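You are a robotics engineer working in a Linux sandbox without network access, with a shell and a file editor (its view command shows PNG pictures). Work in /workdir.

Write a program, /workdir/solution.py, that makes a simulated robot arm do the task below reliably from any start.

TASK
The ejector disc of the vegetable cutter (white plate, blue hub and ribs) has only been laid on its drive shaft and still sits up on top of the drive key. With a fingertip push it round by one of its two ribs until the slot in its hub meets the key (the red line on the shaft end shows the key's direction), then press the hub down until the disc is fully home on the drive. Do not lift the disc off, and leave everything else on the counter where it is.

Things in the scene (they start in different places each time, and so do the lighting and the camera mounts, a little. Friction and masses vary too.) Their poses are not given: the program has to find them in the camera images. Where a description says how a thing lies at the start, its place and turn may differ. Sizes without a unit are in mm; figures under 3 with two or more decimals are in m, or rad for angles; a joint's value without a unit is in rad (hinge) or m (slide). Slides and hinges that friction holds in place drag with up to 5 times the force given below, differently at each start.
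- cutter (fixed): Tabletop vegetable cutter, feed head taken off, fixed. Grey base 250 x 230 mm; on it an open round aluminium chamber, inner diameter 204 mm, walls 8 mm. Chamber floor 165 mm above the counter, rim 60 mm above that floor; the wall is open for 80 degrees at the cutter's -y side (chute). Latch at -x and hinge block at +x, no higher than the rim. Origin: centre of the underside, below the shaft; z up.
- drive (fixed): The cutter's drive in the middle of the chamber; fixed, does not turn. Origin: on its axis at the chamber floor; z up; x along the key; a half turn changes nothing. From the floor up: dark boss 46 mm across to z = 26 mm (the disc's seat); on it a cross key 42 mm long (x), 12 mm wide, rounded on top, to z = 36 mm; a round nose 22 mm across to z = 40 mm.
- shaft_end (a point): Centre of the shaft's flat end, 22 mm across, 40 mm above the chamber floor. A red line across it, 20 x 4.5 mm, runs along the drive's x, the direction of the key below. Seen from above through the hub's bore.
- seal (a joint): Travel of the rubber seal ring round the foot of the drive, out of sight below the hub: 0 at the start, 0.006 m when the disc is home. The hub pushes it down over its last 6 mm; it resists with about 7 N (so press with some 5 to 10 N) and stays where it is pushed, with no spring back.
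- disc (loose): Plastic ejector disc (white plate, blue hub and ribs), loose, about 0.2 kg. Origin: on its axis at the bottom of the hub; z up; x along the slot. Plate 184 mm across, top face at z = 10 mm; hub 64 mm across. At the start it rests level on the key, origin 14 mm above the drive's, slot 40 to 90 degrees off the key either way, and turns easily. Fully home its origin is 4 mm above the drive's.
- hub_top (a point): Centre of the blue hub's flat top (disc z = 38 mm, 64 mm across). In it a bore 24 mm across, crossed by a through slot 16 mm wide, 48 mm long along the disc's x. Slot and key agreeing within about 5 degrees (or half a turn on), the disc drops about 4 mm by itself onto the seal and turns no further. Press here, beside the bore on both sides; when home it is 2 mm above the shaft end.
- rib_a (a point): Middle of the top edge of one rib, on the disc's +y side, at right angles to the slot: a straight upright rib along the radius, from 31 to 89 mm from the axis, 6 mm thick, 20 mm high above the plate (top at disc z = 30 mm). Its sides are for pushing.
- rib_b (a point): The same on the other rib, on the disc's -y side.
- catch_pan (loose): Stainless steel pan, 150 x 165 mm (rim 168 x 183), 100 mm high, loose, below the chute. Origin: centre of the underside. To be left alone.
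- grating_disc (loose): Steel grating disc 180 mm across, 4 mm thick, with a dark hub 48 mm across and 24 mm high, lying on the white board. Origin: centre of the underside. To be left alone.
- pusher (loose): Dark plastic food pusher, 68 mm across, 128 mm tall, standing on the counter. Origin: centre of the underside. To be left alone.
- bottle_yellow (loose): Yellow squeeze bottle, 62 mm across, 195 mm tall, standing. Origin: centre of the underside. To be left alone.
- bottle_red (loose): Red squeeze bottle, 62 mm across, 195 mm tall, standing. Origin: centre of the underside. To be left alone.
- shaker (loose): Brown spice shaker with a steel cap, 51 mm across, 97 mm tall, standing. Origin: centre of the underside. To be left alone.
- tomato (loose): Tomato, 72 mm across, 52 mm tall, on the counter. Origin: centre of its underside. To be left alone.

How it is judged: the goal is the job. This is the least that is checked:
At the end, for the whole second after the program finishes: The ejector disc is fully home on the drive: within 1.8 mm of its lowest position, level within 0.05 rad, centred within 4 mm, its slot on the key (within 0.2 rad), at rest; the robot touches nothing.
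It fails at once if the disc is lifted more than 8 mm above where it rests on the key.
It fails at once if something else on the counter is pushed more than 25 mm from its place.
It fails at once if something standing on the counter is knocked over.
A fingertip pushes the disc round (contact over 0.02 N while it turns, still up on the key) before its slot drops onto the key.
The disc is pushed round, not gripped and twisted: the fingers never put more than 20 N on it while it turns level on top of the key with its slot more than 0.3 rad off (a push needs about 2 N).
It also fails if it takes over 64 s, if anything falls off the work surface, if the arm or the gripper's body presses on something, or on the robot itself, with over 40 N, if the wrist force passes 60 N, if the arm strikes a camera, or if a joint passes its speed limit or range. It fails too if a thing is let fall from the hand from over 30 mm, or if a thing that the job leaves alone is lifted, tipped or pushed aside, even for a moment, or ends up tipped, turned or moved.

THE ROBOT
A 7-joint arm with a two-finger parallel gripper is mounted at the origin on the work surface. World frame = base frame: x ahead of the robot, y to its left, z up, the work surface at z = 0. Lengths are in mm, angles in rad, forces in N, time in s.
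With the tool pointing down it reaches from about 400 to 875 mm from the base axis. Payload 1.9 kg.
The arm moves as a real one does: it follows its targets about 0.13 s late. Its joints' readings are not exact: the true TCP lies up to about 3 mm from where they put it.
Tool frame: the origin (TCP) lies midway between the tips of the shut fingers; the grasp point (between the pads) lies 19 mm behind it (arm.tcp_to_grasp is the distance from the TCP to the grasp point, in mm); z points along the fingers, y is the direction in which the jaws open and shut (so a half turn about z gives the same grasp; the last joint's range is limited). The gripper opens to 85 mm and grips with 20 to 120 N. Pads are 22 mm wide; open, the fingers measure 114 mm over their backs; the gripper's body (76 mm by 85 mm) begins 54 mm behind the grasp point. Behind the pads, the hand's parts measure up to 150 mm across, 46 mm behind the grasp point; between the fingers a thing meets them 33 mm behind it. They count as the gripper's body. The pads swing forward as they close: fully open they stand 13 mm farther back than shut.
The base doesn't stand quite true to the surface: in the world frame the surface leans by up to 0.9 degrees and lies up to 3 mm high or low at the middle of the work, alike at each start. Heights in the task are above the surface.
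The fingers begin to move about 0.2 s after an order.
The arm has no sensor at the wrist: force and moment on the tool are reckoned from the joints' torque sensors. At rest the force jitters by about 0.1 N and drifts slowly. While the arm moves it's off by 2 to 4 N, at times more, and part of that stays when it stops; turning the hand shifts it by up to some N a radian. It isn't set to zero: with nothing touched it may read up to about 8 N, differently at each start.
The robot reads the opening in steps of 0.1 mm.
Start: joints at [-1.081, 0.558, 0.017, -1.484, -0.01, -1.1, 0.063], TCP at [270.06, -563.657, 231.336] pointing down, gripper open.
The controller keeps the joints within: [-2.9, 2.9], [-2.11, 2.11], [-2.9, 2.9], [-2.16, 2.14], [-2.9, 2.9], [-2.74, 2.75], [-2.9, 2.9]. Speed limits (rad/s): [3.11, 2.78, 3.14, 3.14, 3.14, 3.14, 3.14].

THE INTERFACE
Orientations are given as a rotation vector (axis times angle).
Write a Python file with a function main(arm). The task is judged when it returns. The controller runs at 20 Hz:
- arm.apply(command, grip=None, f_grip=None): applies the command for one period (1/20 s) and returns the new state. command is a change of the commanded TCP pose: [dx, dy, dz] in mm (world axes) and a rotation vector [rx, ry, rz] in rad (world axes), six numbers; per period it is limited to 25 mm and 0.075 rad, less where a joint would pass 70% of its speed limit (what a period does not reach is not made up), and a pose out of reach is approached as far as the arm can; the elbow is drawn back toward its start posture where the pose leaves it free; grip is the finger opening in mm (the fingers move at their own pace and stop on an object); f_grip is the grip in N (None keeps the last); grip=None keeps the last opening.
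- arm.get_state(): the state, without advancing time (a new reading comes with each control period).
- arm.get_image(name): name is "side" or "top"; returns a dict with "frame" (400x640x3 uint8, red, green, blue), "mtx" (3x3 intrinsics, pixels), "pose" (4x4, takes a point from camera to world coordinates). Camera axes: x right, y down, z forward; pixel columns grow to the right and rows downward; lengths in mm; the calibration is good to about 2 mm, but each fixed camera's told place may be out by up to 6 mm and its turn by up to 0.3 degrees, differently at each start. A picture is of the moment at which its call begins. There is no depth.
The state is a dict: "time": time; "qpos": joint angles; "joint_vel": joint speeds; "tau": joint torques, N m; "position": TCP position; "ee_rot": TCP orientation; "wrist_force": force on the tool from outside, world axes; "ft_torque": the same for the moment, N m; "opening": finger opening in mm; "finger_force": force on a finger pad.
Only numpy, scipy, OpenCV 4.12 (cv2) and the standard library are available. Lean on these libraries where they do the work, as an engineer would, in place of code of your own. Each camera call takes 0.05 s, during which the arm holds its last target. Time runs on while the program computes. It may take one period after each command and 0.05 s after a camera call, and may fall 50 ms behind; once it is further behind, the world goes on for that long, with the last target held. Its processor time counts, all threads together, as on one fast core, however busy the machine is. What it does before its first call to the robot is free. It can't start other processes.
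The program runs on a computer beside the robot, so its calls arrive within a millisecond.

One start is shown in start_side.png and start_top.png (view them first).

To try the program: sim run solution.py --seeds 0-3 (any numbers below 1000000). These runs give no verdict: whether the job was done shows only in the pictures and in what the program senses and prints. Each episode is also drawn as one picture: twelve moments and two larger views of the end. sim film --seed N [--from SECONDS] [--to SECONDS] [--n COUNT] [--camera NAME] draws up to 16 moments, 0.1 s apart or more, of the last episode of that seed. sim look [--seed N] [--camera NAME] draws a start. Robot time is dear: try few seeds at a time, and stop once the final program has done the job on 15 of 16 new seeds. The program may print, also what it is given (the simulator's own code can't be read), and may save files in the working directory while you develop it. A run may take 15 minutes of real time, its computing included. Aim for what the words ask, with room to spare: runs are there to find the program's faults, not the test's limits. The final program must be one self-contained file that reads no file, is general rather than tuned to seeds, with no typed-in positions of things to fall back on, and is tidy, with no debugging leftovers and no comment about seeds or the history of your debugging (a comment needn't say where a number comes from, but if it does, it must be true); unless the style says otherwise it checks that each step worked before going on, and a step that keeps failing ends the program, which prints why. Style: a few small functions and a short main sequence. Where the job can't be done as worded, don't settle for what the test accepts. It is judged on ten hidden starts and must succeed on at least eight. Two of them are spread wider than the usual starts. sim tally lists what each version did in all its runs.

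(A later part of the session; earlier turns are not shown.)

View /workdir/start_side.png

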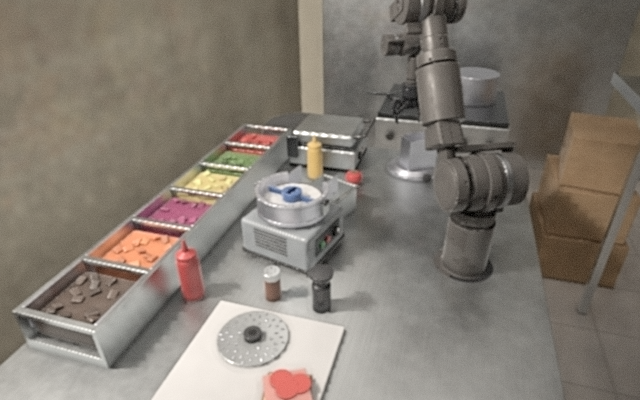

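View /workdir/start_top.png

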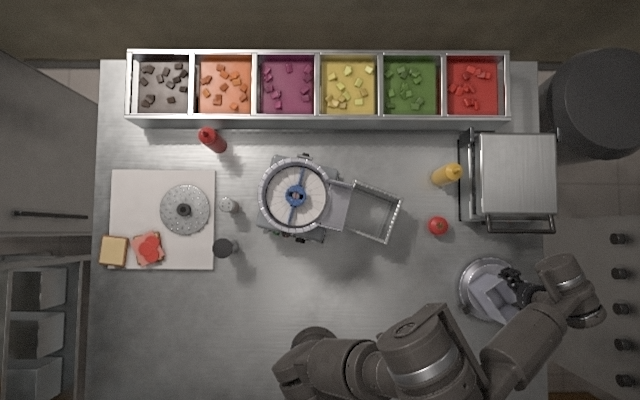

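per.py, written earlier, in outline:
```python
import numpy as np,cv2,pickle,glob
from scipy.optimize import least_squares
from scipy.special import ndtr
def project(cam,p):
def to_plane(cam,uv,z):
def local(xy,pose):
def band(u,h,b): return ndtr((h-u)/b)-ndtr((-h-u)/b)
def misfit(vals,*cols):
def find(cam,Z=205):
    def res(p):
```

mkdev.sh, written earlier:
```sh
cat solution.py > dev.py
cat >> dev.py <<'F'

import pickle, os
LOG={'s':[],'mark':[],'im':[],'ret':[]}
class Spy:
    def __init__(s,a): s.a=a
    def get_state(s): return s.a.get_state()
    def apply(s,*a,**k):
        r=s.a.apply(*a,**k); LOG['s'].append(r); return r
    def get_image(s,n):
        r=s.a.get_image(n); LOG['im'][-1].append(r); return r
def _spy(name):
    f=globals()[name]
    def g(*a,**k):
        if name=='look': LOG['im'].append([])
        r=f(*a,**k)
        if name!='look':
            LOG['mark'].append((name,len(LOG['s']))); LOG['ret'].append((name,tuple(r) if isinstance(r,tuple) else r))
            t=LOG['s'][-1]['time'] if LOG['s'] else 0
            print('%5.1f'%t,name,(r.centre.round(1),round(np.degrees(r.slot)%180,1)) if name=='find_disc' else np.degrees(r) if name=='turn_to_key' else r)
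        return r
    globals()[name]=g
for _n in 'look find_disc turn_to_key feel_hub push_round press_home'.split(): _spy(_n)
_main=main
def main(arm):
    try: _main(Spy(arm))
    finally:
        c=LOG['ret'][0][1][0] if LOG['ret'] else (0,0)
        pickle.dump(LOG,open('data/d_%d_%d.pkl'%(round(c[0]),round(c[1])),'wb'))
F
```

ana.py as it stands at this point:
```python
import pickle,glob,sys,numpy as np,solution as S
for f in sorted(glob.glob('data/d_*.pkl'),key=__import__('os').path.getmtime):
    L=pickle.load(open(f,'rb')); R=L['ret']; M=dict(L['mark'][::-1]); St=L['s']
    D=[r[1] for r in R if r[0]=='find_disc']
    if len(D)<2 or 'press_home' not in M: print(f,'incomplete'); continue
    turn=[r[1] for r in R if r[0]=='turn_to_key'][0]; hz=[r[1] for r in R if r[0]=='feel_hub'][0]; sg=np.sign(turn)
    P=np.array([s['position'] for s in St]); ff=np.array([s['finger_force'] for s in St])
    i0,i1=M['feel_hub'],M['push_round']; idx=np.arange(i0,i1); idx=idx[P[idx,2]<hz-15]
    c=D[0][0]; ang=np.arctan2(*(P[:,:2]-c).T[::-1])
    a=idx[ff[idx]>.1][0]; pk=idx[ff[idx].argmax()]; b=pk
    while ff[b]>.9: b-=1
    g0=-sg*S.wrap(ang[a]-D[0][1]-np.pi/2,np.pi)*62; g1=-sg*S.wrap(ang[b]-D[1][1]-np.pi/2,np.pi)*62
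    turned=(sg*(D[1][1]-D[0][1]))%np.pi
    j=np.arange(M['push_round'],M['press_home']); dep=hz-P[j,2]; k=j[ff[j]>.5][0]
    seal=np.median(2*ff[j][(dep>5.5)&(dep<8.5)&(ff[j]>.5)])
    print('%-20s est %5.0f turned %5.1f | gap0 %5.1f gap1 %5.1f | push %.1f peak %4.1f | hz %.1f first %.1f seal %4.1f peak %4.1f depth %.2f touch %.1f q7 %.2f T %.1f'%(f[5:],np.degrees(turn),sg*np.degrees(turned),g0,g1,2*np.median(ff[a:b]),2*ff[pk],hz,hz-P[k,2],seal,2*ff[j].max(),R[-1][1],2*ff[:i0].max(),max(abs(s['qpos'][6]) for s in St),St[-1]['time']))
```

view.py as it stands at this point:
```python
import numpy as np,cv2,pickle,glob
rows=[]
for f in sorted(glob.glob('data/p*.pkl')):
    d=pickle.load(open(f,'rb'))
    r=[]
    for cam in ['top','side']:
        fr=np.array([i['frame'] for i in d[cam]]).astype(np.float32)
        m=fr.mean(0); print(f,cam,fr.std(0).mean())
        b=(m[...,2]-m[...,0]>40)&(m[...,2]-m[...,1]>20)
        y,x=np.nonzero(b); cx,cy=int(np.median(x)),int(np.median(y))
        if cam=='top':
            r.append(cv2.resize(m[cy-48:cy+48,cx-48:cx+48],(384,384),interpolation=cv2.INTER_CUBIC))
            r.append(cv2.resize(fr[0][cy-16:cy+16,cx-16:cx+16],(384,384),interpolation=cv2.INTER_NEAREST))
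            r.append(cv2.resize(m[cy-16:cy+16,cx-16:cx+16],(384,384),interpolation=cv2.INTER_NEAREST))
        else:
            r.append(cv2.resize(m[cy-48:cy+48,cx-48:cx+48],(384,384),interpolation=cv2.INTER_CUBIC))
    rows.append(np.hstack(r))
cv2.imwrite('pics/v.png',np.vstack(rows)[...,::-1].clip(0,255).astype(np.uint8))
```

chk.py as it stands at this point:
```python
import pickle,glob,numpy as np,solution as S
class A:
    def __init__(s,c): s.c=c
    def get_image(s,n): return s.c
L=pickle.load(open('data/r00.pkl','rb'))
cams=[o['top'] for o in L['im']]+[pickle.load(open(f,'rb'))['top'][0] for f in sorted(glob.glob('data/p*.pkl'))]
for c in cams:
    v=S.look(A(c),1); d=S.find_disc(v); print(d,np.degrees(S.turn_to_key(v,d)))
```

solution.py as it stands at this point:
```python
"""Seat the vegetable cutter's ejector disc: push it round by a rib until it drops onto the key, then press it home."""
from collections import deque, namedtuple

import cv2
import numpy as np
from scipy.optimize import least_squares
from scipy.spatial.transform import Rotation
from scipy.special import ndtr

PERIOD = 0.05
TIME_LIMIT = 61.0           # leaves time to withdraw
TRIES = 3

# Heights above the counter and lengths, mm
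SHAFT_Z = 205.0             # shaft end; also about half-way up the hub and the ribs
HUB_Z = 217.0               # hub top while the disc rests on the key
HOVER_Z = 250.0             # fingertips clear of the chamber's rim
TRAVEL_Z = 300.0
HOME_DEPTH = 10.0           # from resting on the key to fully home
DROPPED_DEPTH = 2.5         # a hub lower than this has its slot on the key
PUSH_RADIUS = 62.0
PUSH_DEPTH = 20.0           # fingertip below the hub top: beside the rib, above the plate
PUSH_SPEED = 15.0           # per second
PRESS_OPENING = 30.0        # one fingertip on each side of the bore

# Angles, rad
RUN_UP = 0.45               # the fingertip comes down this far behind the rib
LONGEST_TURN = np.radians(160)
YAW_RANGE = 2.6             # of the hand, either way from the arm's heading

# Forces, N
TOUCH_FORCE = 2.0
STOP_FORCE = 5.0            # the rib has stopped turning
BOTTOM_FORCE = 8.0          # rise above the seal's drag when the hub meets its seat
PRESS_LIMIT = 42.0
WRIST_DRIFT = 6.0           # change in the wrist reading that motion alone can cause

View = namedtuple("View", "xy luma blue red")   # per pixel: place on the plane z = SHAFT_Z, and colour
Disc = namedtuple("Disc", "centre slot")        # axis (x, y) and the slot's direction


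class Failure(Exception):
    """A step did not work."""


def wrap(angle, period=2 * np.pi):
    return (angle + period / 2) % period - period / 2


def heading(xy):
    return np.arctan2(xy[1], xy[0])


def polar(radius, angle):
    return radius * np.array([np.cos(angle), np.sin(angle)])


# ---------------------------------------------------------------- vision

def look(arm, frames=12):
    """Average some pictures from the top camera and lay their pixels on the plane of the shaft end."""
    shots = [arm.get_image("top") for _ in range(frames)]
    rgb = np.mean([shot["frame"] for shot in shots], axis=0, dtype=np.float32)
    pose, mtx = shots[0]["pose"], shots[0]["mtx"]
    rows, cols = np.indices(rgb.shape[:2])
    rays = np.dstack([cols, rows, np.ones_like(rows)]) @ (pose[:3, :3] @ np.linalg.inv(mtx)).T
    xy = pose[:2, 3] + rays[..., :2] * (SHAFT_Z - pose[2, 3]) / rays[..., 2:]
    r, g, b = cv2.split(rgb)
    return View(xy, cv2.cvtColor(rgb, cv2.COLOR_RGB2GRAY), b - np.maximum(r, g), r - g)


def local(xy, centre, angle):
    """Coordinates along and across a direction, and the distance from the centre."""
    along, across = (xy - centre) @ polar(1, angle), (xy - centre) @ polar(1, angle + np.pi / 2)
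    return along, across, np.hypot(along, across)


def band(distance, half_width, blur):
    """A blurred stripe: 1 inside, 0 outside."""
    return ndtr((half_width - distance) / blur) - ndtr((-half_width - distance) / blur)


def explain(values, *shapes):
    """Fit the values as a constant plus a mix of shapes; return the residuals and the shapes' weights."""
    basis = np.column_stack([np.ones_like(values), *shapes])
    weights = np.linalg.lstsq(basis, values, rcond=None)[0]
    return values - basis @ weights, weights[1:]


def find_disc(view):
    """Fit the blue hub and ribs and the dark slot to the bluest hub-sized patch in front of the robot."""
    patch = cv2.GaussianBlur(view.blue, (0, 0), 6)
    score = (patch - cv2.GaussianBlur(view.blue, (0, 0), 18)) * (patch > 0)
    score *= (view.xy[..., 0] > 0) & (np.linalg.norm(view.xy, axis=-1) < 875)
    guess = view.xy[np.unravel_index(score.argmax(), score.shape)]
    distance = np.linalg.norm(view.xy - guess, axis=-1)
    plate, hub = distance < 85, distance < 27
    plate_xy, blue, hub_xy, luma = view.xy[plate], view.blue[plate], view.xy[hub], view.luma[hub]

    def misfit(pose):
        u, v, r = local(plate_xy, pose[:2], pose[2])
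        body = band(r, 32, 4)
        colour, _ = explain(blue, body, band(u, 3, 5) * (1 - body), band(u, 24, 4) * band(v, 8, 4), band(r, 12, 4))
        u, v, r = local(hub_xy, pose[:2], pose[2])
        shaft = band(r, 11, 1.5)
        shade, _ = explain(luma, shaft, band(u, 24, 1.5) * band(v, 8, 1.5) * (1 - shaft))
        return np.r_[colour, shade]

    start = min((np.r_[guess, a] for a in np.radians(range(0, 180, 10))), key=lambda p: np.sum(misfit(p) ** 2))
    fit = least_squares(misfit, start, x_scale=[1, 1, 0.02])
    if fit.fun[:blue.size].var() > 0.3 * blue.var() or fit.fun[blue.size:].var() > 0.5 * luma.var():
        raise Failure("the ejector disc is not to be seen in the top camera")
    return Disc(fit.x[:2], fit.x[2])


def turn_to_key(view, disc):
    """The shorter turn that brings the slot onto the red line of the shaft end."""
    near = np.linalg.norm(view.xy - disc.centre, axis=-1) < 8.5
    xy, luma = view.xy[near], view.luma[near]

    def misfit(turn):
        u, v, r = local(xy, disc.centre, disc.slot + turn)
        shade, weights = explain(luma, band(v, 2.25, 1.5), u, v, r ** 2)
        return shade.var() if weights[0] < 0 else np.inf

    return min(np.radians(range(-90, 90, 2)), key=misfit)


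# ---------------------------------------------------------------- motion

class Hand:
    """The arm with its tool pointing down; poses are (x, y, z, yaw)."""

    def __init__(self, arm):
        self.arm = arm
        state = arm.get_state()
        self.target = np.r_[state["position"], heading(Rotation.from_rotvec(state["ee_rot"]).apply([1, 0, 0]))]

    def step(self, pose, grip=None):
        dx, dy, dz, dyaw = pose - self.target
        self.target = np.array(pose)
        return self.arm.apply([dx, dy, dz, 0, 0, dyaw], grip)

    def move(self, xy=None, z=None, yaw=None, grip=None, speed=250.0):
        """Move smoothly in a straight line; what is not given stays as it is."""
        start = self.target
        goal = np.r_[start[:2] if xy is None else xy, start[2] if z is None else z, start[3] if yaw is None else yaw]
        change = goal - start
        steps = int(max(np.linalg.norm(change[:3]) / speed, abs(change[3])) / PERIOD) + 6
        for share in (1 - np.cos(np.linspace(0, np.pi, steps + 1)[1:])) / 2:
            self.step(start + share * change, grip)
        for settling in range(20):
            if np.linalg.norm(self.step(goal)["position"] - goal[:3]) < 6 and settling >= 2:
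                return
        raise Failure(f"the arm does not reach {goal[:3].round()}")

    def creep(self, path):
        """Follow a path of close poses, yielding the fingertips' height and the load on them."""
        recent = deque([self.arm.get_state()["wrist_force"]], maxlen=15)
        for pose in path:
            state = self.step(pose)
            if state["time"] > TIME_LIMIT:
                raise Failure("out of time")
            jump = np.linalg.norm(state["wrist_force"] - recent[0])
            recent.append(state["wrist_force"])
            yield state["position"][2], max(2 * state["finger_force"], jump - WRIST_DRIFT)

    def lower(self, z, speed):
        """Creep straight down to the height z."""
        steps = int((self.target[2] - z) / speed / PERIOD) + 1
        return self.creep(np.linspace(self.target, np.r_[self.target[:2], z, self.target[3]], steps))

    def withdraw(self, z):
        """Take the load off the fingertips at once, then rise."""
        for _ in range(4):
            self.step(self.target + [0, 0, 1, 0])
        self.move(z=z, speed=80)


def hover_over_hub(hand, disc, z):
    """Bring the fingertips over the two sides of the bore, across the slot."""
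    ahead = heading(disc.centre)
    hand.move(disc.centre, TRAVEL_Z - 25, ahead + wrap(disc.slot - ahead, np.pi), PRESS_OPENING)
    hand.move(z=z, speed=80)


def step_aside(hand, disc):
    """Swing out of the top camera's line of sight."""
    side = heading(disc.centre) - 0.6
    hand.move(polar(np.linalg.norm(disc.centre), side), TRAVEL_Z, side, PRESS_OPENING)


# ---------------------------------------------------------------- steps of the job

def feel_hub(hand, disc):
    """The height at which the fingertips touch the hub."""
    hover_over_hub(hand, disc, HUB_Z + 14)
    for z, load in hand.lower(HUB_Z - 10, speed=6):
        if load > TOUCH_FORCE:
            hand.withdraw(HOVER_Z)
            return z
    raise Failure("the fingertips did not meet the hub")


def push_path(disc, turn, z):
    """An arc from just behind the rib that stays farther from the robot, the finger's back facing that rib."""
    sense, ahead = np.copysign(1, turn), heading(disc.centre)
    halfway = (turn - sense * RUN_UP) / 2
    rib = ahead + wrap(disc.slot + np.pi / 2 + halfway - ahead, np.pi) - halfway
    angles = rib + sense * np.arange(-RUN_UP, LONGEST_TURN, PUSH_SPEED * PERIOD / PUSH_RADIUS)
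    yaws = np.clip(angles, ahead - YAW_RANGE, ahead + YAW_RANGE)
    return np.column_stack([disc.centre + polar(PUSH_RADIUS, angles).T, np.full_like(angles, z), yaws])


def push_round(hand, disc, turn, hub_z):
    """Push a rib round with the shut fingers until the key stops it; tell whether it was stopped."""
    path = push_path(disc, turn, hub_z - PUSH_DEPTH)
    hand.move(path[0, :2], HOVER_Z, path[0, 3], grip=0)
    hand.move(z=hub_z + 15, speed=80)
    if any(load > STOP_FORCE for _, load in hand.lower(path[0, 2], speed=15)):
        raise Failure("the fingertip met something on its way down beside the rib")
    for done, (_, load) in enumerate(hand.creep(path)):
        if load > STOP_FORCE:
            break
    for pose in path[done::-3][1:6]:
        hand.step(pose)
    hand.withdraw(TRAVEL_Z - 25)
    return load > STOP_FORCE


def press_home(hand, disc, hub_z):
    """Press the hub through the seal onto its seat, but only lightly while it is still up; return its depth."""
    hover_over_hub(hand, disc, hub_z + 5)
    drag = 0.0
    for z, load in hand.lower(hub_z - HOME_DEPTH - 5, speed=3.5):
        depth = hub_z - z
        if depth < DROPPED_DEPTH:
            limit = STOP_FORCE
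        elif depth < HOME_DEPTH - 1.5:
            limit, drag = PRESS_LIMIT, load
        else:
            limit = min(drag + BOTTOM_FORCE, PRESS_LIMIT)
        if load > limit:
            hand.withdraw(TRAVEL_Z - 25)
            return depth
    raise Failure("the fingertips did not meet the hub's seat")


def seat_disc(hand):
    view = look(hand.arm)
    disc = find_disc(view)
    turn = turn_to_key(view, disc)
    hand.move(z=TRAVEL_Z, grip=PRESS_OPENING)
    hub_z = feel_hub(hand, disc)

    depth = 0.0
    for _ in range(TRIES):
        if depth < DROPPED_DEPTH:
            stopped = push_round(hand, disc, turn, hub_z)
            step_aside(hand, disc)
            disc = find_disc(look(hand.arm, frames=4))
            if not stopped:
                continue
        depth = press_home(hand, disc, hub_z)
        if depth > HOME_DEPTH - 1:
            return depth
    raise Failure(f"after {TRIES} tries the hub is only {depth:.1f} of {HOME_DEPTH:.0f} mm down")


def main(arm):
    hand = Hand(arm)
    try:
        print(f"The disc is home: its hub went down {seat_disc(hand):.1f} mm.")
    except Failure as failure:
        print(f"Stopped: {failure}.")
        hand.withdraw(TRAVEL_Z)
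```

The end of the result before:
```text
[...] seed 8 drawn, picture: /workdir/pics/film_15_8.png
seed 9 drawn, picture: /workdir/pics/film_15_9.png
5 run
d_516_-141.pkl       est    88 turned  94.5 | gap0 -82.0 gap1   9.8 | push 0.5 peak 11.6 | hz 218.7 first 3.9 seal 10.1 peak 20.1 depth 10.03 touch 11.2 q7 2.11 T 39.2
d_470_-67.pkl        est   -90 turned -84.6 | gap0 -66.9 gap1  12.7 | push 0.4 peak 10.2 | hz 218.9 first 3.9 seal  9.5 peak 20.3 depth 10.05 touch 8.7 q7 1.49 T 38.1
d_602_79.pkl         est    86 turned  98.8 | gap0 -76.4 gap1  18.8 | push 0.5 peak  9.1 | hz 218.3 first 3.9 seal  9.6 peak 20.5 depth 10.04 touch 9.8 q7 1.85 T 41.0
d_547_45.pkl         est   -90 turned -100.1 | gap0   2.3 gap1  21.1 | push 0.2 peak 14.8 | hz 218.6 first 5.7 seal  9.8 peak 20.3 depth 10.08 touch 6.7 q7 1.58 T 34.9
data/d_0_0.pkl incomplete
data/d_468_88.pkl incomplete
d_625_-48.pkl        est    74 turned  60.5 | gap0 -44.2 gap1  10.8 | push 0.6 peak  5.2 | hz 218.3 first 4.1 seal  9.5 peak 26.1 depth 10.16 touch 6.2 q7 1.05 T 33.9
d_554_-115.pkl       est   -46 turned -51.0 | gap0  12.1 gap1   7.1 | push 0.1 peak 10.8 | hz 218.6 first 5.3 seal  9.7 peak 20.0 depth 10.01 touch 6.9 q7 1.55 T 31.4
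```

```bash
cd /workdir; cat > chk.py <<'E'
import pickle,glob,numpy as np,cv2,solution as S
class A:
    def __init__(s,c): s.c=iter(c)
    def get_image(s,n): return next(s.c)
src=open('solution.py').read().replace("    if fit.fun[:blue","    print(guess.round(),fit.x.round(2),'score %.1f blue %.2f luma %.2f'%(score.max(),fit.fun[:blue.size].var()/blue.var(),fit.fun[blue.size:].var()/luma.var()))\n    if fit.fun[:blue")
G={}; exec(src,G)
ims=[]
for f in sorted(glob.glob('data/d_*.pkl')):
    L=pickle.load(open(f,'rb'))
    for sh in L['im']:
        v=G['look'](A(sh),len(sh)); print(f,end=' ')
        try: G['find_disc'](v)
        except G['Failure']: print('FAIL'); ims.append(np.hstack([sh[0]['frame'][...,::-1],cv2.cvtColor((v.blue*3+128).clip(0,255).astype(np.uint8),cv2.COLOR_GRAY2BGR)]))
if ims: cv2.imwrite('pics/v.png',np.vstack(ims))
E
python3 chk.py; python3 - <<'E'
import pickle,numpy as np
for f in ['d_625_-48','d_547_45','d_602_79']:
    L=pickle.load(open('/workdir/data/%s.pkl'%f,'rb')); M=dict(L['mark'])
    print(f,[round(s['finger_force'],2) for s in L['s'][M['feel_hub']+60:M['push_round']]])
E
```

View /workdir/pics/v.png

```text
data/d_0_0.pkl [759. 298.] [754.1  305.61   1.36] score 20.9 blue 0.77 luma 0.86
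FAIL
data/d_468_88.pkl [467.  82.] [468.36  88.23   2.98] score 18.5 blue 0.04 luma 0.14
data/d_468_88.pkl [460.  85.] [468.93  87.25   1.71] score 17.9 blue 0.05 luma 0.59
FAIL
data/d_470_-67.pkl [469. -68.] [469.61 -66.83   2.66] score 15.8 blue 0.05 luma 0.13
data/d_470_-67.pkl [466. -68.] [469.18 -67.25   1.18] score 15.0 blue 0.06 luma 0.48
data/d_516_-141.pkl [ 515. -143.] [ 516.04 -141.36    2.67] score 18.4 blue 0.05 luma 0.15
data/d_516_-141.pkl [ 515. -140.] [ 516.44 -140.9     1.18] score 17.8 blue 0.06 luma 0.42
data/d_547_45.pkl [545.  44.] [546.79  44.69   1.43] score 19.2 blue 0.05 luma 0.19
data/d_547_45.pkl [545.  44.] [545.29  45.28   2.82] score 18.1 blue 0.05 luma 0.33
data/d_554_-115.pkl [ 555. -118.] [ 5.5390e+02 -1.1502e+02  5.1000e-01] score 19.9 blue 0.05 luma 0.19
data/d_554_-115.pkl [ 552. -114.] [ 552.59 -114.14    2.77] score 17.9 blue 0.06 luma 0.49
data/d_602_79.pkl [602.  79.] [601.95  79.27   2.28] score 22.0 blue 0.05 luma 0.16
data/d_602_79.pkl [602.  75.] [601.24  77.91   0.87] score 18.7 blue 0.06 luma 0.25
data/d_625_-48.pkl [625. -47.] [625.39 -48.4    1.02] score 16.5 blue 0.05 luma 0.20
data/d_625_-48.pkl [625. -44.] [624.32 -47.08   2.07] score 13.2 blue 0.05 luma 0.36
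d_625_-48 [0.0, 0.0, 0.0, 0.0, 0.0, 0.0, 0.0, 0.0, 0.0, 0.0, 0.0, 0.0, 0.0, 0.0, 0.0, 0.0, 0.0, 0.0, 0.0, 0.0, 0.0, 0.0, 0.0, 0.0, 0.0, 0.0, 0.0, 0.0, 0.0, 0.0, 0.0, 0.0, 0.0, 0.0, 0.0, 0.0, 0.0, 0.0, 0.0, 0.0, 0.0, 0.0, 0.0, 0.0, 0.0, 0.0, 0.0, 0.0, 0.0, 0.0, 0.0, 0.0, 0.0, 0.0, 0.0, 0.0, 0.0, 0.0, 0.0, 0.0, 0.0, 0.0, 0.0, 0.0, 0.0, 0.0, 0.0, 0.0, 0.0, 0.0, 0.06, 0.02, 0.07, 0.04, 0.04, 0.05, 0.05, 0.05, 0.05, 0.05, 0.05, 0.05, 0.05, 0.05, 0.05, 0.06, 0.06, 0.05, 0.06, 0.05, 0.06, 0.06, 0.06, 0.06, 0.06, 0.06, 0.06, 0.06, 0.06, 0.06, 0.06, 0.05, 0.05, 0.05, 0.05, 0.06, 0.06, 0.06, 0.06, 0.06, 0.06, 0.06, 0.06, 0.06, 0.06, 0.07, 0.07, 0.07, 0.07, 0.07, 0.07, 0.07, 0.07, 0.09, 0.08, 0.06, 0.05, 0.04, 0.03, 0.01, 0.0, 0.0, 0.0, 0.0, 0.0, 0.0, 0.0, 0.0, 0.0, 0.0, 0.0, 0.0, 0.0, 0.0, 0.0, 0.0, 0.0, 0.01, 0.22, 0.22, 0.29, 0.28, 0.28, 0.28, 0.28, 0.29, 0.29, 0.29, 0.29, 0.29, 0.29, 0.3, 0.56, 0.92, 1.39, 1.96, 2.62, 1.84, 1.29, 1.18, 1.72, 0.85, 0.0, 0.0, 0.0, 0.0, 0.0, 0.0, 0.0, 0.0, 0.0, 0.0, 0.0, 0.0, 0.0, 0.0, 0.0, 0.0, 0.0, 0.0, 0.0, 0.0, 0.0, 0.0, 0.0, 0.0, 0.0, 0.0, 0.0, 0.0, 0.0, 0.0, 0.0]
d_547_45 [0.0, 0.0, 0.0, 0.0, 0.0, 0.0, 0.0, 0.0, 0.0, 0.0, 0.0, 0.0, 0.0, 0.0, 0.0, 0.0, 0.0, 0.0, 0.0, 0.0, 0.0, 0.0, 0.0, 0.0, 0.0, 0.0, 0.0, 0.0, 0.0, 0.0, 0.0, 0.0, 0.0, 0.0, 0.0, 0.0, 0.0, 0.0, 0.0, 0.0, 0.0, 0.0, 0.0, 0.0, 0.0, 0.0, 0.0, 0.0, 0.0, 0.0, 0.0, 0.0, 0.0, 0.0, 0.0, 0.01, 0.03, 0.08, 0.05, 0.06, 0.07, 0.06, 0.07, 0.07, 0.07, 0.09, 0.09, 0.1, 0.09, 0.09, 0.08, 0.08, 0.08, 0.08, 0.08, 0.08, 0.08, 0.08, 0.08, 0.08, 0.08, 0.08, 0.08, 0.08, 0.08, 0.05, 0.24, 0.12, 0.13, 0.14, 0.14, 0.1, 0.11, 0.11, 0.1, 0.11, 0.11, 0.08, 0.1, 0.07, 0.09, 0.07, 0.08, 0.08, 0.08, 0.08, 0.08, 0.08, 0.08, 0.08, 0.08, 0.09, 0.08, 0.08, 0.09, 0.09, 0.09, 0.09, 0.09, 0.09, 0.09, 0.09, 0.09, 0.09, 0.09, 0.09, 0.09, 0.09, 0.08, 0.08, 0.08, 0.08, 0.07, 0.07, 0.07, 0.09, 0.08, 0.08, 0.08, 0.08, 0.08, 0.08, 0.08, 0.08, 0.08, 0.08, 0.08, 0.08, 0.08, 0.08, 0.08, 0.08, 0.08, 0.07, 0.06, 0.04, 0.02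, 0.0, 0.0, 0.0, 0.0, 0.0, 0.0, 0.0, 0.0, 0.0, 0.0, 0.0, 0.0, 0.0, 0.0, 0.0, 0.0, 0.33, 0.27, 0.25, 0.26, 0.33, 0.33, 0.33, 0.33, 0.34, 0.34, 0.34, 0.37, 0.36, 0.43, 0.61, 1.01, 1.42, 1.43, 1.66, 1.91, 2.15, 2.4, 3.21, 3.95, 3.49, 4.61, 7.38, 6.19, 6.57, 6.71, 6.68, 3.16, 1.94, 0.5, 0.0, 0.0, 0.0, 0.0, 0.0, 0.0, 0.0, 0.0, 0.0, 0.0, 0.0, 0.0, 0.0, 0.0, 0.0, 0.0, 0.0, 0.0, 0.0, 0.0, 0.0, 0.0, 0.0, 0.0, 0.0]
d_602_79 [0.0, 0.0, 0.0, 0.0, 0.0, 0.0, 0.0, 0.0, 0.0, 0.0, 0.0, 0.0, 0.0, 0.0, 0.0, 0.0, 0.0, 0.0, 0.0, 0.0, 0.0, 0.0, 0.0, 0.0, 0.0, 0.0, 0.0, 0.0, 0.0, 0.0, 0.0, 0.0, 0.0, 0.0, 0.0, 0.0, 0.0, 0.0, 0.0, 0.0, 0.0, 0.0, 0.0, 0.0, 0.0, 0.0, 0.0, 0.0, 0.0, 0.0, 0.0, 0.0, 0.0, 0.0, 0.0, 0.0, 0.0, 0.0, 0.0, 0.0, 0.0, 0.0, 0.0, 0.0, 0.0, 0.0, 0.0, 0.0, 0.0, 0.0, 0.0, 0.0, 0.0, 0.0, 0.0, 0.0, 0.0, 0.0, 0.0, 0.0, 0.0, 0.0, 0.0, 0.0, 0.0, 0.0, 0.0, 0.0, 0.01, 0.03, 0.05, 0.05, 0.05, 0.05, 0.05, 0.05, 0.05, 0.08, 0.08, 0.07, 0.07, 0.07, 0.07, 0.07, 0.07, 0.07, 0.07, 0.07, 0.07, 0.07, 0.07, 0.07, 0.07, 0.07, 0.07, 0.07, 0.07, 0.07, 0.07, 0.07, 0.07, 0.07, 0.07, 0.07, 0.07, 0.07, 0.07, 0.07, 0.07, 0.07, 0.07, 0.07, 0.07, 0.07, 0.07, 0.07, 0.07, 0.07, 0.07, 0.07, 0.07, 0.07, 0.07, 0.07, 0.07, 0.07, 0.07, 0.07, 0.07, 0.07, 0.07, 0.07, 0.07, 0.07, 0.07, 0.07, 0.07, 0.07, 0.07, 0.07, 0.07, 0.07, 0.07, 0.07, 0.07, 0.07, 0.07, 0.07, 0.07, 0.06, 0.07, 0.07, 0.07, 0.07, 0.07, 0.09, 0.05, 0.07, 0.07, 0.07, 0.07, 0.07, 0.07, 0.07, 0.07, 0.08, 0.07, 0.07, 0.07, 0.07, 0.06, 0.05, 0.04, 0.01, 0.0, 0.0, 0.0, 0.0, 0.0, 0.0, 0.0, 0.0, 0.0, 0.0, 0.0, 0.0, 0.0, 0.0, 0.0, 0.0, 0.0, 0.0, 0.0, 0.21, 0.21, 0.24, 0.23, 0.24, 0.24, 0.26, 0.26, 0.26, 0.27, 0.27, 0.27, 0.29, 0.31, 0.41, 0.53, 0.65, 0.98, 1.38, 1.86, 2.41, 2.87, 3.27, 4.54, 2.54, 1.63, 0.52, 0.08, 0.0, 0.0, 0.0, 0.0, 0.0, 0.0, 0.0, 0.0, 0.0, 0.0, 0.0, 0.0, 0.0, 0.0, 0.0, 0.0, 0.0, 0.0, 0.0, 0.0, 0.0, 0.0, 0.0, 0.0, 0.0, 0.0, 0.0, 0.0, 0.0, 0.0, 0.0, 0.0, 0.0, 0.0, 0.0, 0.0, 0.0, 0.0, 0.0, 0.0, 0.0, 0.0, 0.0, 0.0, 0.0]
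```

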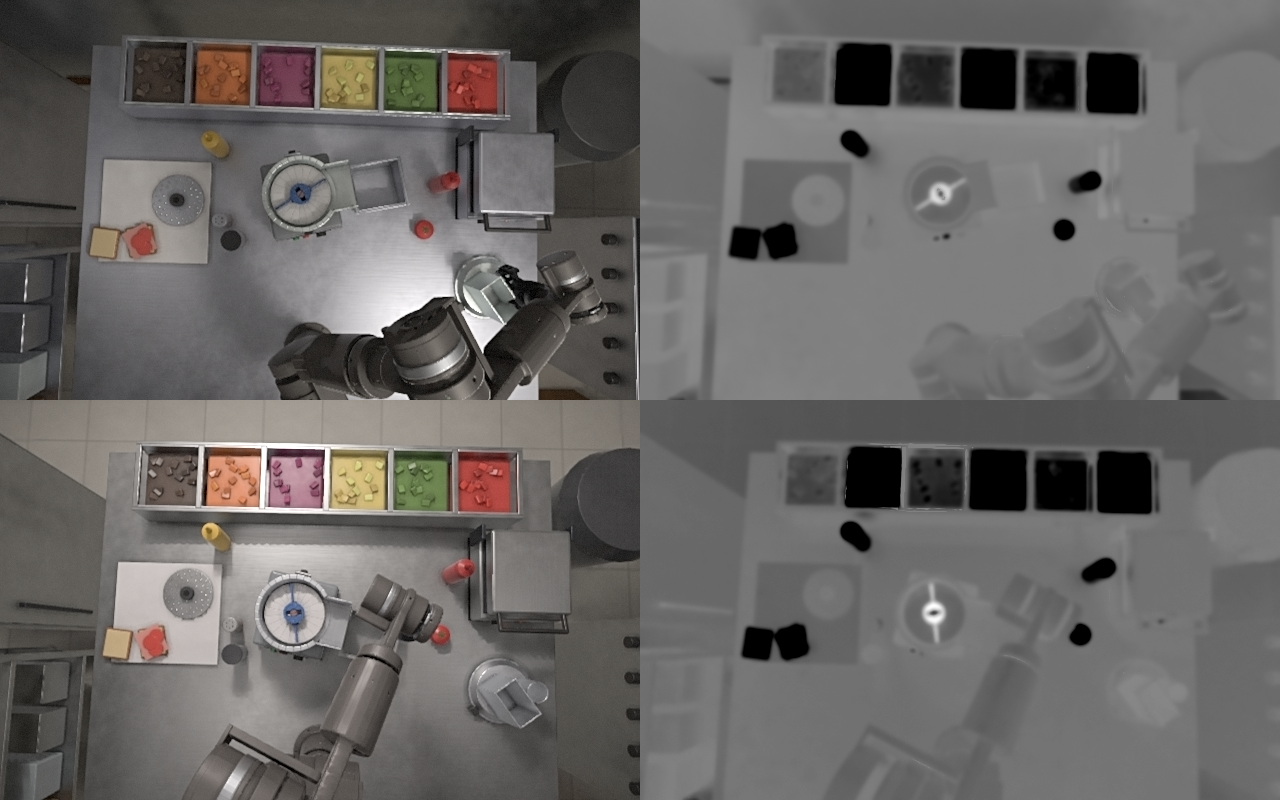

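```bash
cd /workdir; python3 - <<'E'
s=open('solution.py').read()
s=s.replace('''    patch = cv2.GaussianBlur(view.blue, (0, 0), 6)
    score = (patch - cv2.GaussianBlur(view.blue, (0, 0), 18)) * (patch > 0)
''','''    excess = np.maximum(view.blue - np.median(view.blue), 0)
    score = cv2.GaussianBlur(excess, (0, 0), 6) - cv2.GaussianBlur(excess, (0, 0), 18)
''')
s=s.replace(" or fit.fun[blue.size:].var() > 0.5 * luma.var():",":")
open('solution.py','w').write(s)
a=open('ana.py').read().replace("ff[idx]>.1]","ff[idx]>.015]").replace("while ff[b]>.9","while ff[b]>.5")
a=a.replace("    turned=","    T=np.array([S.polar(1,ang[a]+sg*np.pi/2),S.polar(1,ang[b]+sg*np.pi/2)]); e=np.linalg.solve(T,[g0-10,g1-10]); print('   t',T.round(2).tolist(),'tcp error',e.round(1))\n    turned=")
open('ana.py','w').write(a)
E
python3 chk.py; python3 ana.py
cat > side.py <<'E'
import pickle,glob,numpy as np,cv2,solution as S
from per import project,to_plane
class A:
    def __init__(s,c): s.c=iter(c)
    def get_image(s,n): return next(s.c)
for f in sorted(glob.glob('data/p*.pkl')):
    d=pickle.load(open(f,'rb')); v=S.look(A(d['top'])); D=S.find_disc(v)
    cam=d['side'][0]; m=np.mean([i['frame'] for i in d['side']],0,dtype=np.float32); b=m[...,2]-m[...,:2].max(-1)
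    uv=project(cam,np.r_[D.centre,203.]); c=uv.copy()
    y,x=np.indices(b.shape)
    for _ in range(15):
        w=np.maximum(b-.5*b[np.hypot(x-c[0],y-c[1])<8].max(),0)*(np.hypot(x-c[0],y-c[1])<11); c=np.array([(w*x).sum(),(w*y).sum()])/w.sum()
    print(f,D.centre.round(1),'side-top',(to_plane(cam,c,203.)-D.centre).round(1))
E
python3 side.py
```

```text
data/d_0_0.pkl [529.  45.] [529.67  41.11   0.57] score 12.4 blue 0.05 luma 0.16
data/d_468_88.pkl [466.  85.] [468.37  88.22   2.98] score 18.1 blue 0.04 luma 0.13
data/d_468_88.pkl [463.  85.] [469.01  87.26   1.7 ] score 17.6 blue 0.05 luma 0.51
data/d_470_-67.pkl [469. -68.] [469.61 -66.83   2.66] score 15.2 blue 0.05 luma 0.13
data/d_470_-67.pkl [466. -68.] [469.18 -67.25   1.18] score 14.9 blue 0.06 luma 0.48
data/d_516_-141.pkl [ 515. -143.] [ 516.04 -141.36    2.67] score 17.7 blue 0.05 luma 0.15
data/d_516_-141.pkl [ 515. -140.] [ 516.44 -140.9     1.18] score 17.6 blue 0.06 luma 0.42
data/d_547_45.pkl [545.  44.] [546.79  44.69   1.43] score 17.0 blue 0.05 luma 0.19
data/d_547_45.pkl [545.  44.] [545.29  45.28   2.82] score 16.5 blue 0.05 luma 0.33
data/d_554_-115.pkl [ 555. -118.] [ 5.5390e+02 -1.1502e+02  5.1000e-01] score 16.9 blue 0.05 luma 0.19
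data/d_554_-115.pkl [ 552. -114.] [ 552.59 -114.14    2.77] score 15.6 blue 0.06 luma 0.49
data/d_602_79.pkl [602.  79.] [601.95  79.27   2.28] score 20.2 blue 0.05 luma 0.16
data/d_602_79.pkl [602.  75.] [601.24  77.91   0.87] score 17.7 blue 0.06 luma 0.25
data/d_625_-48.pkl [622. -47.] [625.38 -48.4    1.02] score 15.6 blue 0.05 luma 0.20
data/d_625_-48.pkl [625. -44.] [624.32 -47.08   2.07] score 12.8 blue 0.05 luma 0.36
   t [[0.72, -0.7], [0.53, 0.85]] tcp error [ 7.8 -4.4]
d_516_-141.pkl       est    88 turned  94.5 | gap0  18.6 gap1  10.5 | push 0.1 peak 11.6 | hz 218.7 first 3.9 seal 10.1 peak 20.1 depth 10.03 touch 11.2 q7 2.11 T 39.2
   t [[0.99, -0.1], [-0.17, -0.98]] tcp error [13.2 -5.7]
d_470_-67.pkl        est   -90 turned -84.6 | gap0  23.8 gap1  13.3 | push 0.1 peak 10.2 | hz 218.9 first 3.9 seal  9.5 peak 20.3 depth 10.05 touch 8.7 q7 1.49 T 38.1
   t [[-0.43, 0.9], [-0.86, -0.52]] tcp error [-12.8   1.6]
d_602_79.pkl         est    86 turned  98.8 | gap0  16.9 gap1  20.1 | push 0.1 peak  9.1 | hz 218.3 first 3.9 seal  9.6 peak 20.5 depth 10.04 touch 9.8 q7 1.85 T 41.0
   t [[0.03, -1.0], [-1.0, -0.03]] tcp error [-11.8  -0.8]
d_547_45.pkl         est   -90 turned -100.1 | gap0  10.5 gap1  21.8 | push 0.2 peak 14.8 | hz 218.6 first 5.7 seal  9.8 peak 20.3 depth 10.08 touch 6.7 q7 1.58 T 34.9
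data/d_0_0.pkl incomplete
data/d_468_88.pkl incomplete
   t [[0.71, 0.71], [-0.31, 0.95]] tcp error [3.4 2.7]
d_625_-48.pkl        est    74 turned  60.5 | gap0  14.3 gap1  11.5 | push 0.1 peak  5.2 | hz 218.3 first 4.1 seal  9.5 peak 26.1 depth 10.16 touch 6.2 q7 1.05 T 33.9
   t [[-0.76, -0.65], [-0.97, 0.24]] tcp error [ 0.6 -3.9]
d_554_-115.pkl       est   -46 turned -51.0 | gap0  12.1 gap1   8.5 | push 0.1 peak 10.8 | hz 218.6 first 5.3 seal  9.7 peak 20.0 depth 10.01 touch 6.9 q7 1.55 T 31.4
data/p00.pkl [ 516.  -141.4] side-top [ 2.6 -8.7]
data/p01.pkl [546.8  44.7] side-top [-1.9 -6.2]
data/p02.pkl [469.6 -66.8] side-top [2.1 9.6]
data/p03.pkl [454.3  35.6] side-top [-10.    9.5]
```

```bash
cd /workdir; python3 - <<'E'
s=open('solution.py').read()
def rep(a,b):
    global s
    assert s.count(a)==1,a
    s=s.replace(a,b)
rep('RUN_UP = 0.45','RUN_UP = 0.65')
rep('STOP_FORCE = 5.0','STOP_FORCE = 3.5')
rep('BOTTOM_FORCE = 8.0','BOTTOM_FORCE = 4.0')
rep('TIME_LIMIT = 61.0','TIME_LIMIT = 59.0')
rep('"xy luma blue red")   #','"xy luma blue")       #')
rep(', b - np.maximum(r, g), r - g)',', b - np.maximum(r, g))')
rep('heading(disc.centre) - 0.6','heading(disc.centre) - 0.7')
rep('if depth > HOME_DEPTH - 1:','if depth > HOME_DEPTH - 0.7:')
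a=s.index('    def move(self'); b=s.index('    def creep(self')
s=s[:a]+'''    def check_time(self):
        if self.arm.get_state()["time"] > TIME_LIMIT:
            raise Failure("out of time")

    def glide(self, goal, speed, grip=None):
        """Go smoothly in a straight line, on average at the speed given and at most 1 rad/s."""
        start, change = self.target, goal - self.target
        steps = int(max(np.linalg.norm(change[:3]) / speed, abs(change[3])) / PERIOD) + 6
        for share in (1 - np.cos(np.linspace(0, np.pi, steps + 1)[1:])) / 2:
            self.step(start + share * change, grip)

    def move(self, xy=None, z=None, yaw=None, grip=None, speed=250.0):
        """Glide to a pose and check the arrival; what is not given stays as it is."""
        self.check_time()
        now = self.target
        goal = np.r_[now[:2] if xy is None else xy, now[2] if z is None else z, now[3] if yaw is None else yaw]
        self.glide(goal, speed, grip)
        for settling in range(20):
            if np.linalg.norm(self.step(goal)["position"] - goal[:3]) < 6 and settling >= 2:
                return
        raise Failure(f"the arm does not reach {goal[:3].round()}")

'''+s[b:]
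rep('''            state = self.step(pose)
            if state["time"] > TIME_LIMIT:
                raise Failure("out of time")
''','''            self.check_time()
            state = self.step(pose)
''')
rep("        self.move(z=z, speed=80)\n\n\ndef hover","        self.glide(np.r_[self.target[:2], z, self.target[3]], speed=80)\n\n\ndef hover")
rep('TRAVEL_Z = 300.0','TRAVEL_Z = 290.0')
s=s.replace('TRAVEL_Z - 25','TRAVEL_Z')
open('solution.py','w').write(s)
a=open('ana.py').read().replace("g0-10,g1-10","g0-15,g1-15").replace("print('   t',T.round(2).tolist(),'tcp error',e.round(1))","print('err %4.1f'%np.linalg.norm(e),end=' ')")
open('ana.py','w').write(a)
E
mkdir -p old; mv data/d_* old/; sh mkdev.sh; sim run dev.py --seeds 5; sim run dev.py --seeds 7-8; sim run dev.py --seeds 10-12; python3 ana.py
```

```text
seed 5: ran (35.65 s)
  peaks (forces smoothed over 0.04 s; joint_speed as a share of its limit): {'wrist_N': 16.29, 'joint_speed': 0.36}
  printed:
      0.0 find_disc (array([585.8,  63.6]), np.float64(69.5))
      0.0 turn_to_key -74.0
      8.9 feel_hub 218.35530810467367
     22.3 push_round True
     24.1 find_disc (array([584.3,  64.4]), np.float64(2.1))
     34.4 press_home 9.947982972480531
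    The disc is home: its hub went down 9.9 mm.
seed 5 drawn, picture: /workdir/pics/film_16_5.png
1 run
seed 7: ran (37.35 s)
  peaks (forces smoothed over 0.04 s; joint_speed as a share of its limit): {'wrist_N': 17.54, 'joint_speed': 0.39}
  printed:
      0.0 find_disc (array([468.4,  88.2]), np.float64(170.9))
      0.0 turn_to_key -80.0
      8.8 feel_hub 218.85405891772317
     23.5 push_round True
     25.4 find_disc (array([468.9,  87.5]), np.float64(99.6))
     36.0 press_home 10.041203337405534
    The disc is home: its hub went down 10.0 mm.
seed 8: ran (35.7 s)
  peaks (forces smoothed over 0.04 s; joint_speed as a share of its limit): {'wrist_N': 18.88, 'joint_speed': 0.57}
  printed:
      0.0 find_disc (array([529.7,  41.1]), np.float64(32.9))
      0.0 turn_to_key -66.0
      8.7 feel_hub 218.60123242289808
     22.3 push_round True
     24.1 find_disc (array([528.7,  41.9]), np.float64(140.3))
     34.4 press_home 9.973044221160308
    The disc is home: its hub went down 10.0 mm.
seed 7 drawn, picture: /workdir/pics/film_18_7.png
seed 8 drawn, picture: /workdir/pics/film_18_8.png
2 run
seed 10: ran (38.05 s)
  peaks (forces smoothed over 0.04 s; joint_speed as a share of its limit): {'wrist_N': 10.94, 'joint_speed': 0.39}
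  printed:
      0.0 find_disc (array([582.7, -41.1]), np.float64(0.6))
      0.0 turn_to_key -74.0
      8.6 feel_hub 218.35609035263164
     23.8 push_round True
     26.1 find_disc (array([583.1, -42. ]), np.float64(105.1))
    Stopped: the fingertips did not meet the hub's seat.
seed 11: ran (38.07 s, 0.07 s of it while the program computed)
  peaks (forces smoothed over 0.04 s; joint_speed as a share of its limit): {'wrist_N': 17.08, 'joint_speed': 0.38}
  printed:
      0.0 find_disc (array([564.6, -38.6]), np.float64(116.3))
      0.0 turn_to_key -90.0
      8.6 feel_hub 218.39154977163852
     24.8 push_round True
     26.7 find_disc (array([563.3, -39.2]), np.float64(20.8))
     36.8 press_home 9.919940255270575
    The disc is home: its hub went down 9.9 mm.
seed 12: ran (38.15 s)
  peaks (forces smoothed over 0.04 s; joint_speed as a share of its limit): {'wrist_N': 14.95, 'joint_speed': 0.34}
  printed:
      0.0 find_disc (array([560. , 143.7]), np.float64(120.9))
      0.0 turn_to_key 84.0
      9.2 feel_hub 218.4299615512784
     24.3 push_round True
     27.0 find_disc (array([558. , 142.6]), np.float64(31.9))
     36.9 press_home 10.016509278168144
    The disc is home: its hub went down 10.0 mm.
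seed 10 drawn, picture: /workdir/pics/film_21_10.png
seed 11 drawn, picture: /workdir/pics/film_21_11.png
seed 12 drawn, picture: /workdir/pics/film_21_12.png
3 run
err  6.2 d_586_64.pkl         est   -74 turned -67.4 | gap0  19.9 gap1  12.7 | push 0.1 peak 11.4 | hz 218.4 first 4.3 seal  9.3 peak 14.9 depth 9.95 touch 7.4 q7 1.40 T 34.4
err  6.1 d_530_41.pkl         est   -66 turned -72.6 | gap0  20.6 gap1  13.6 | push 0.1 peak  5.4 | hz 218.6 first 4.0 seal 10.8 peak 16.5 depth 9.97 touch 8.0 q7 2.04 T 34.4
err  2.3 d_468_88.pkl         est   -80 turned -71.3 | gap0  17.2 gap1  16.2 | push 0.1 peak  9.9 | hz 218.9 first 4.0 seal  9.2 peak 17.5 depth 10.04 touch 8.7 q7 1.69 T 36.0
data/d_583_-41.pkl incomplete
err  4.7 d_560_144.pkl        est    84 turned  91.0 | gap0  17.7 gap1  10.8 | push 0.1 peak  7.7 | hz 218.4 first 3.9 seal  9.8 peak 15.3 depth 10.02 touch 9.9 q7 1.53 T 36.9
err  6.1 d_565_-39.pkl        est   -90 turned -95.4 | gap0  17.0 gap1  20.7 | push 0.1 peak  7.4 | hz 218.4 first 3.8 seal 10.2 peak 16.2 depth 9.92 touch 10.1 q7 1.15 T 36.8
```

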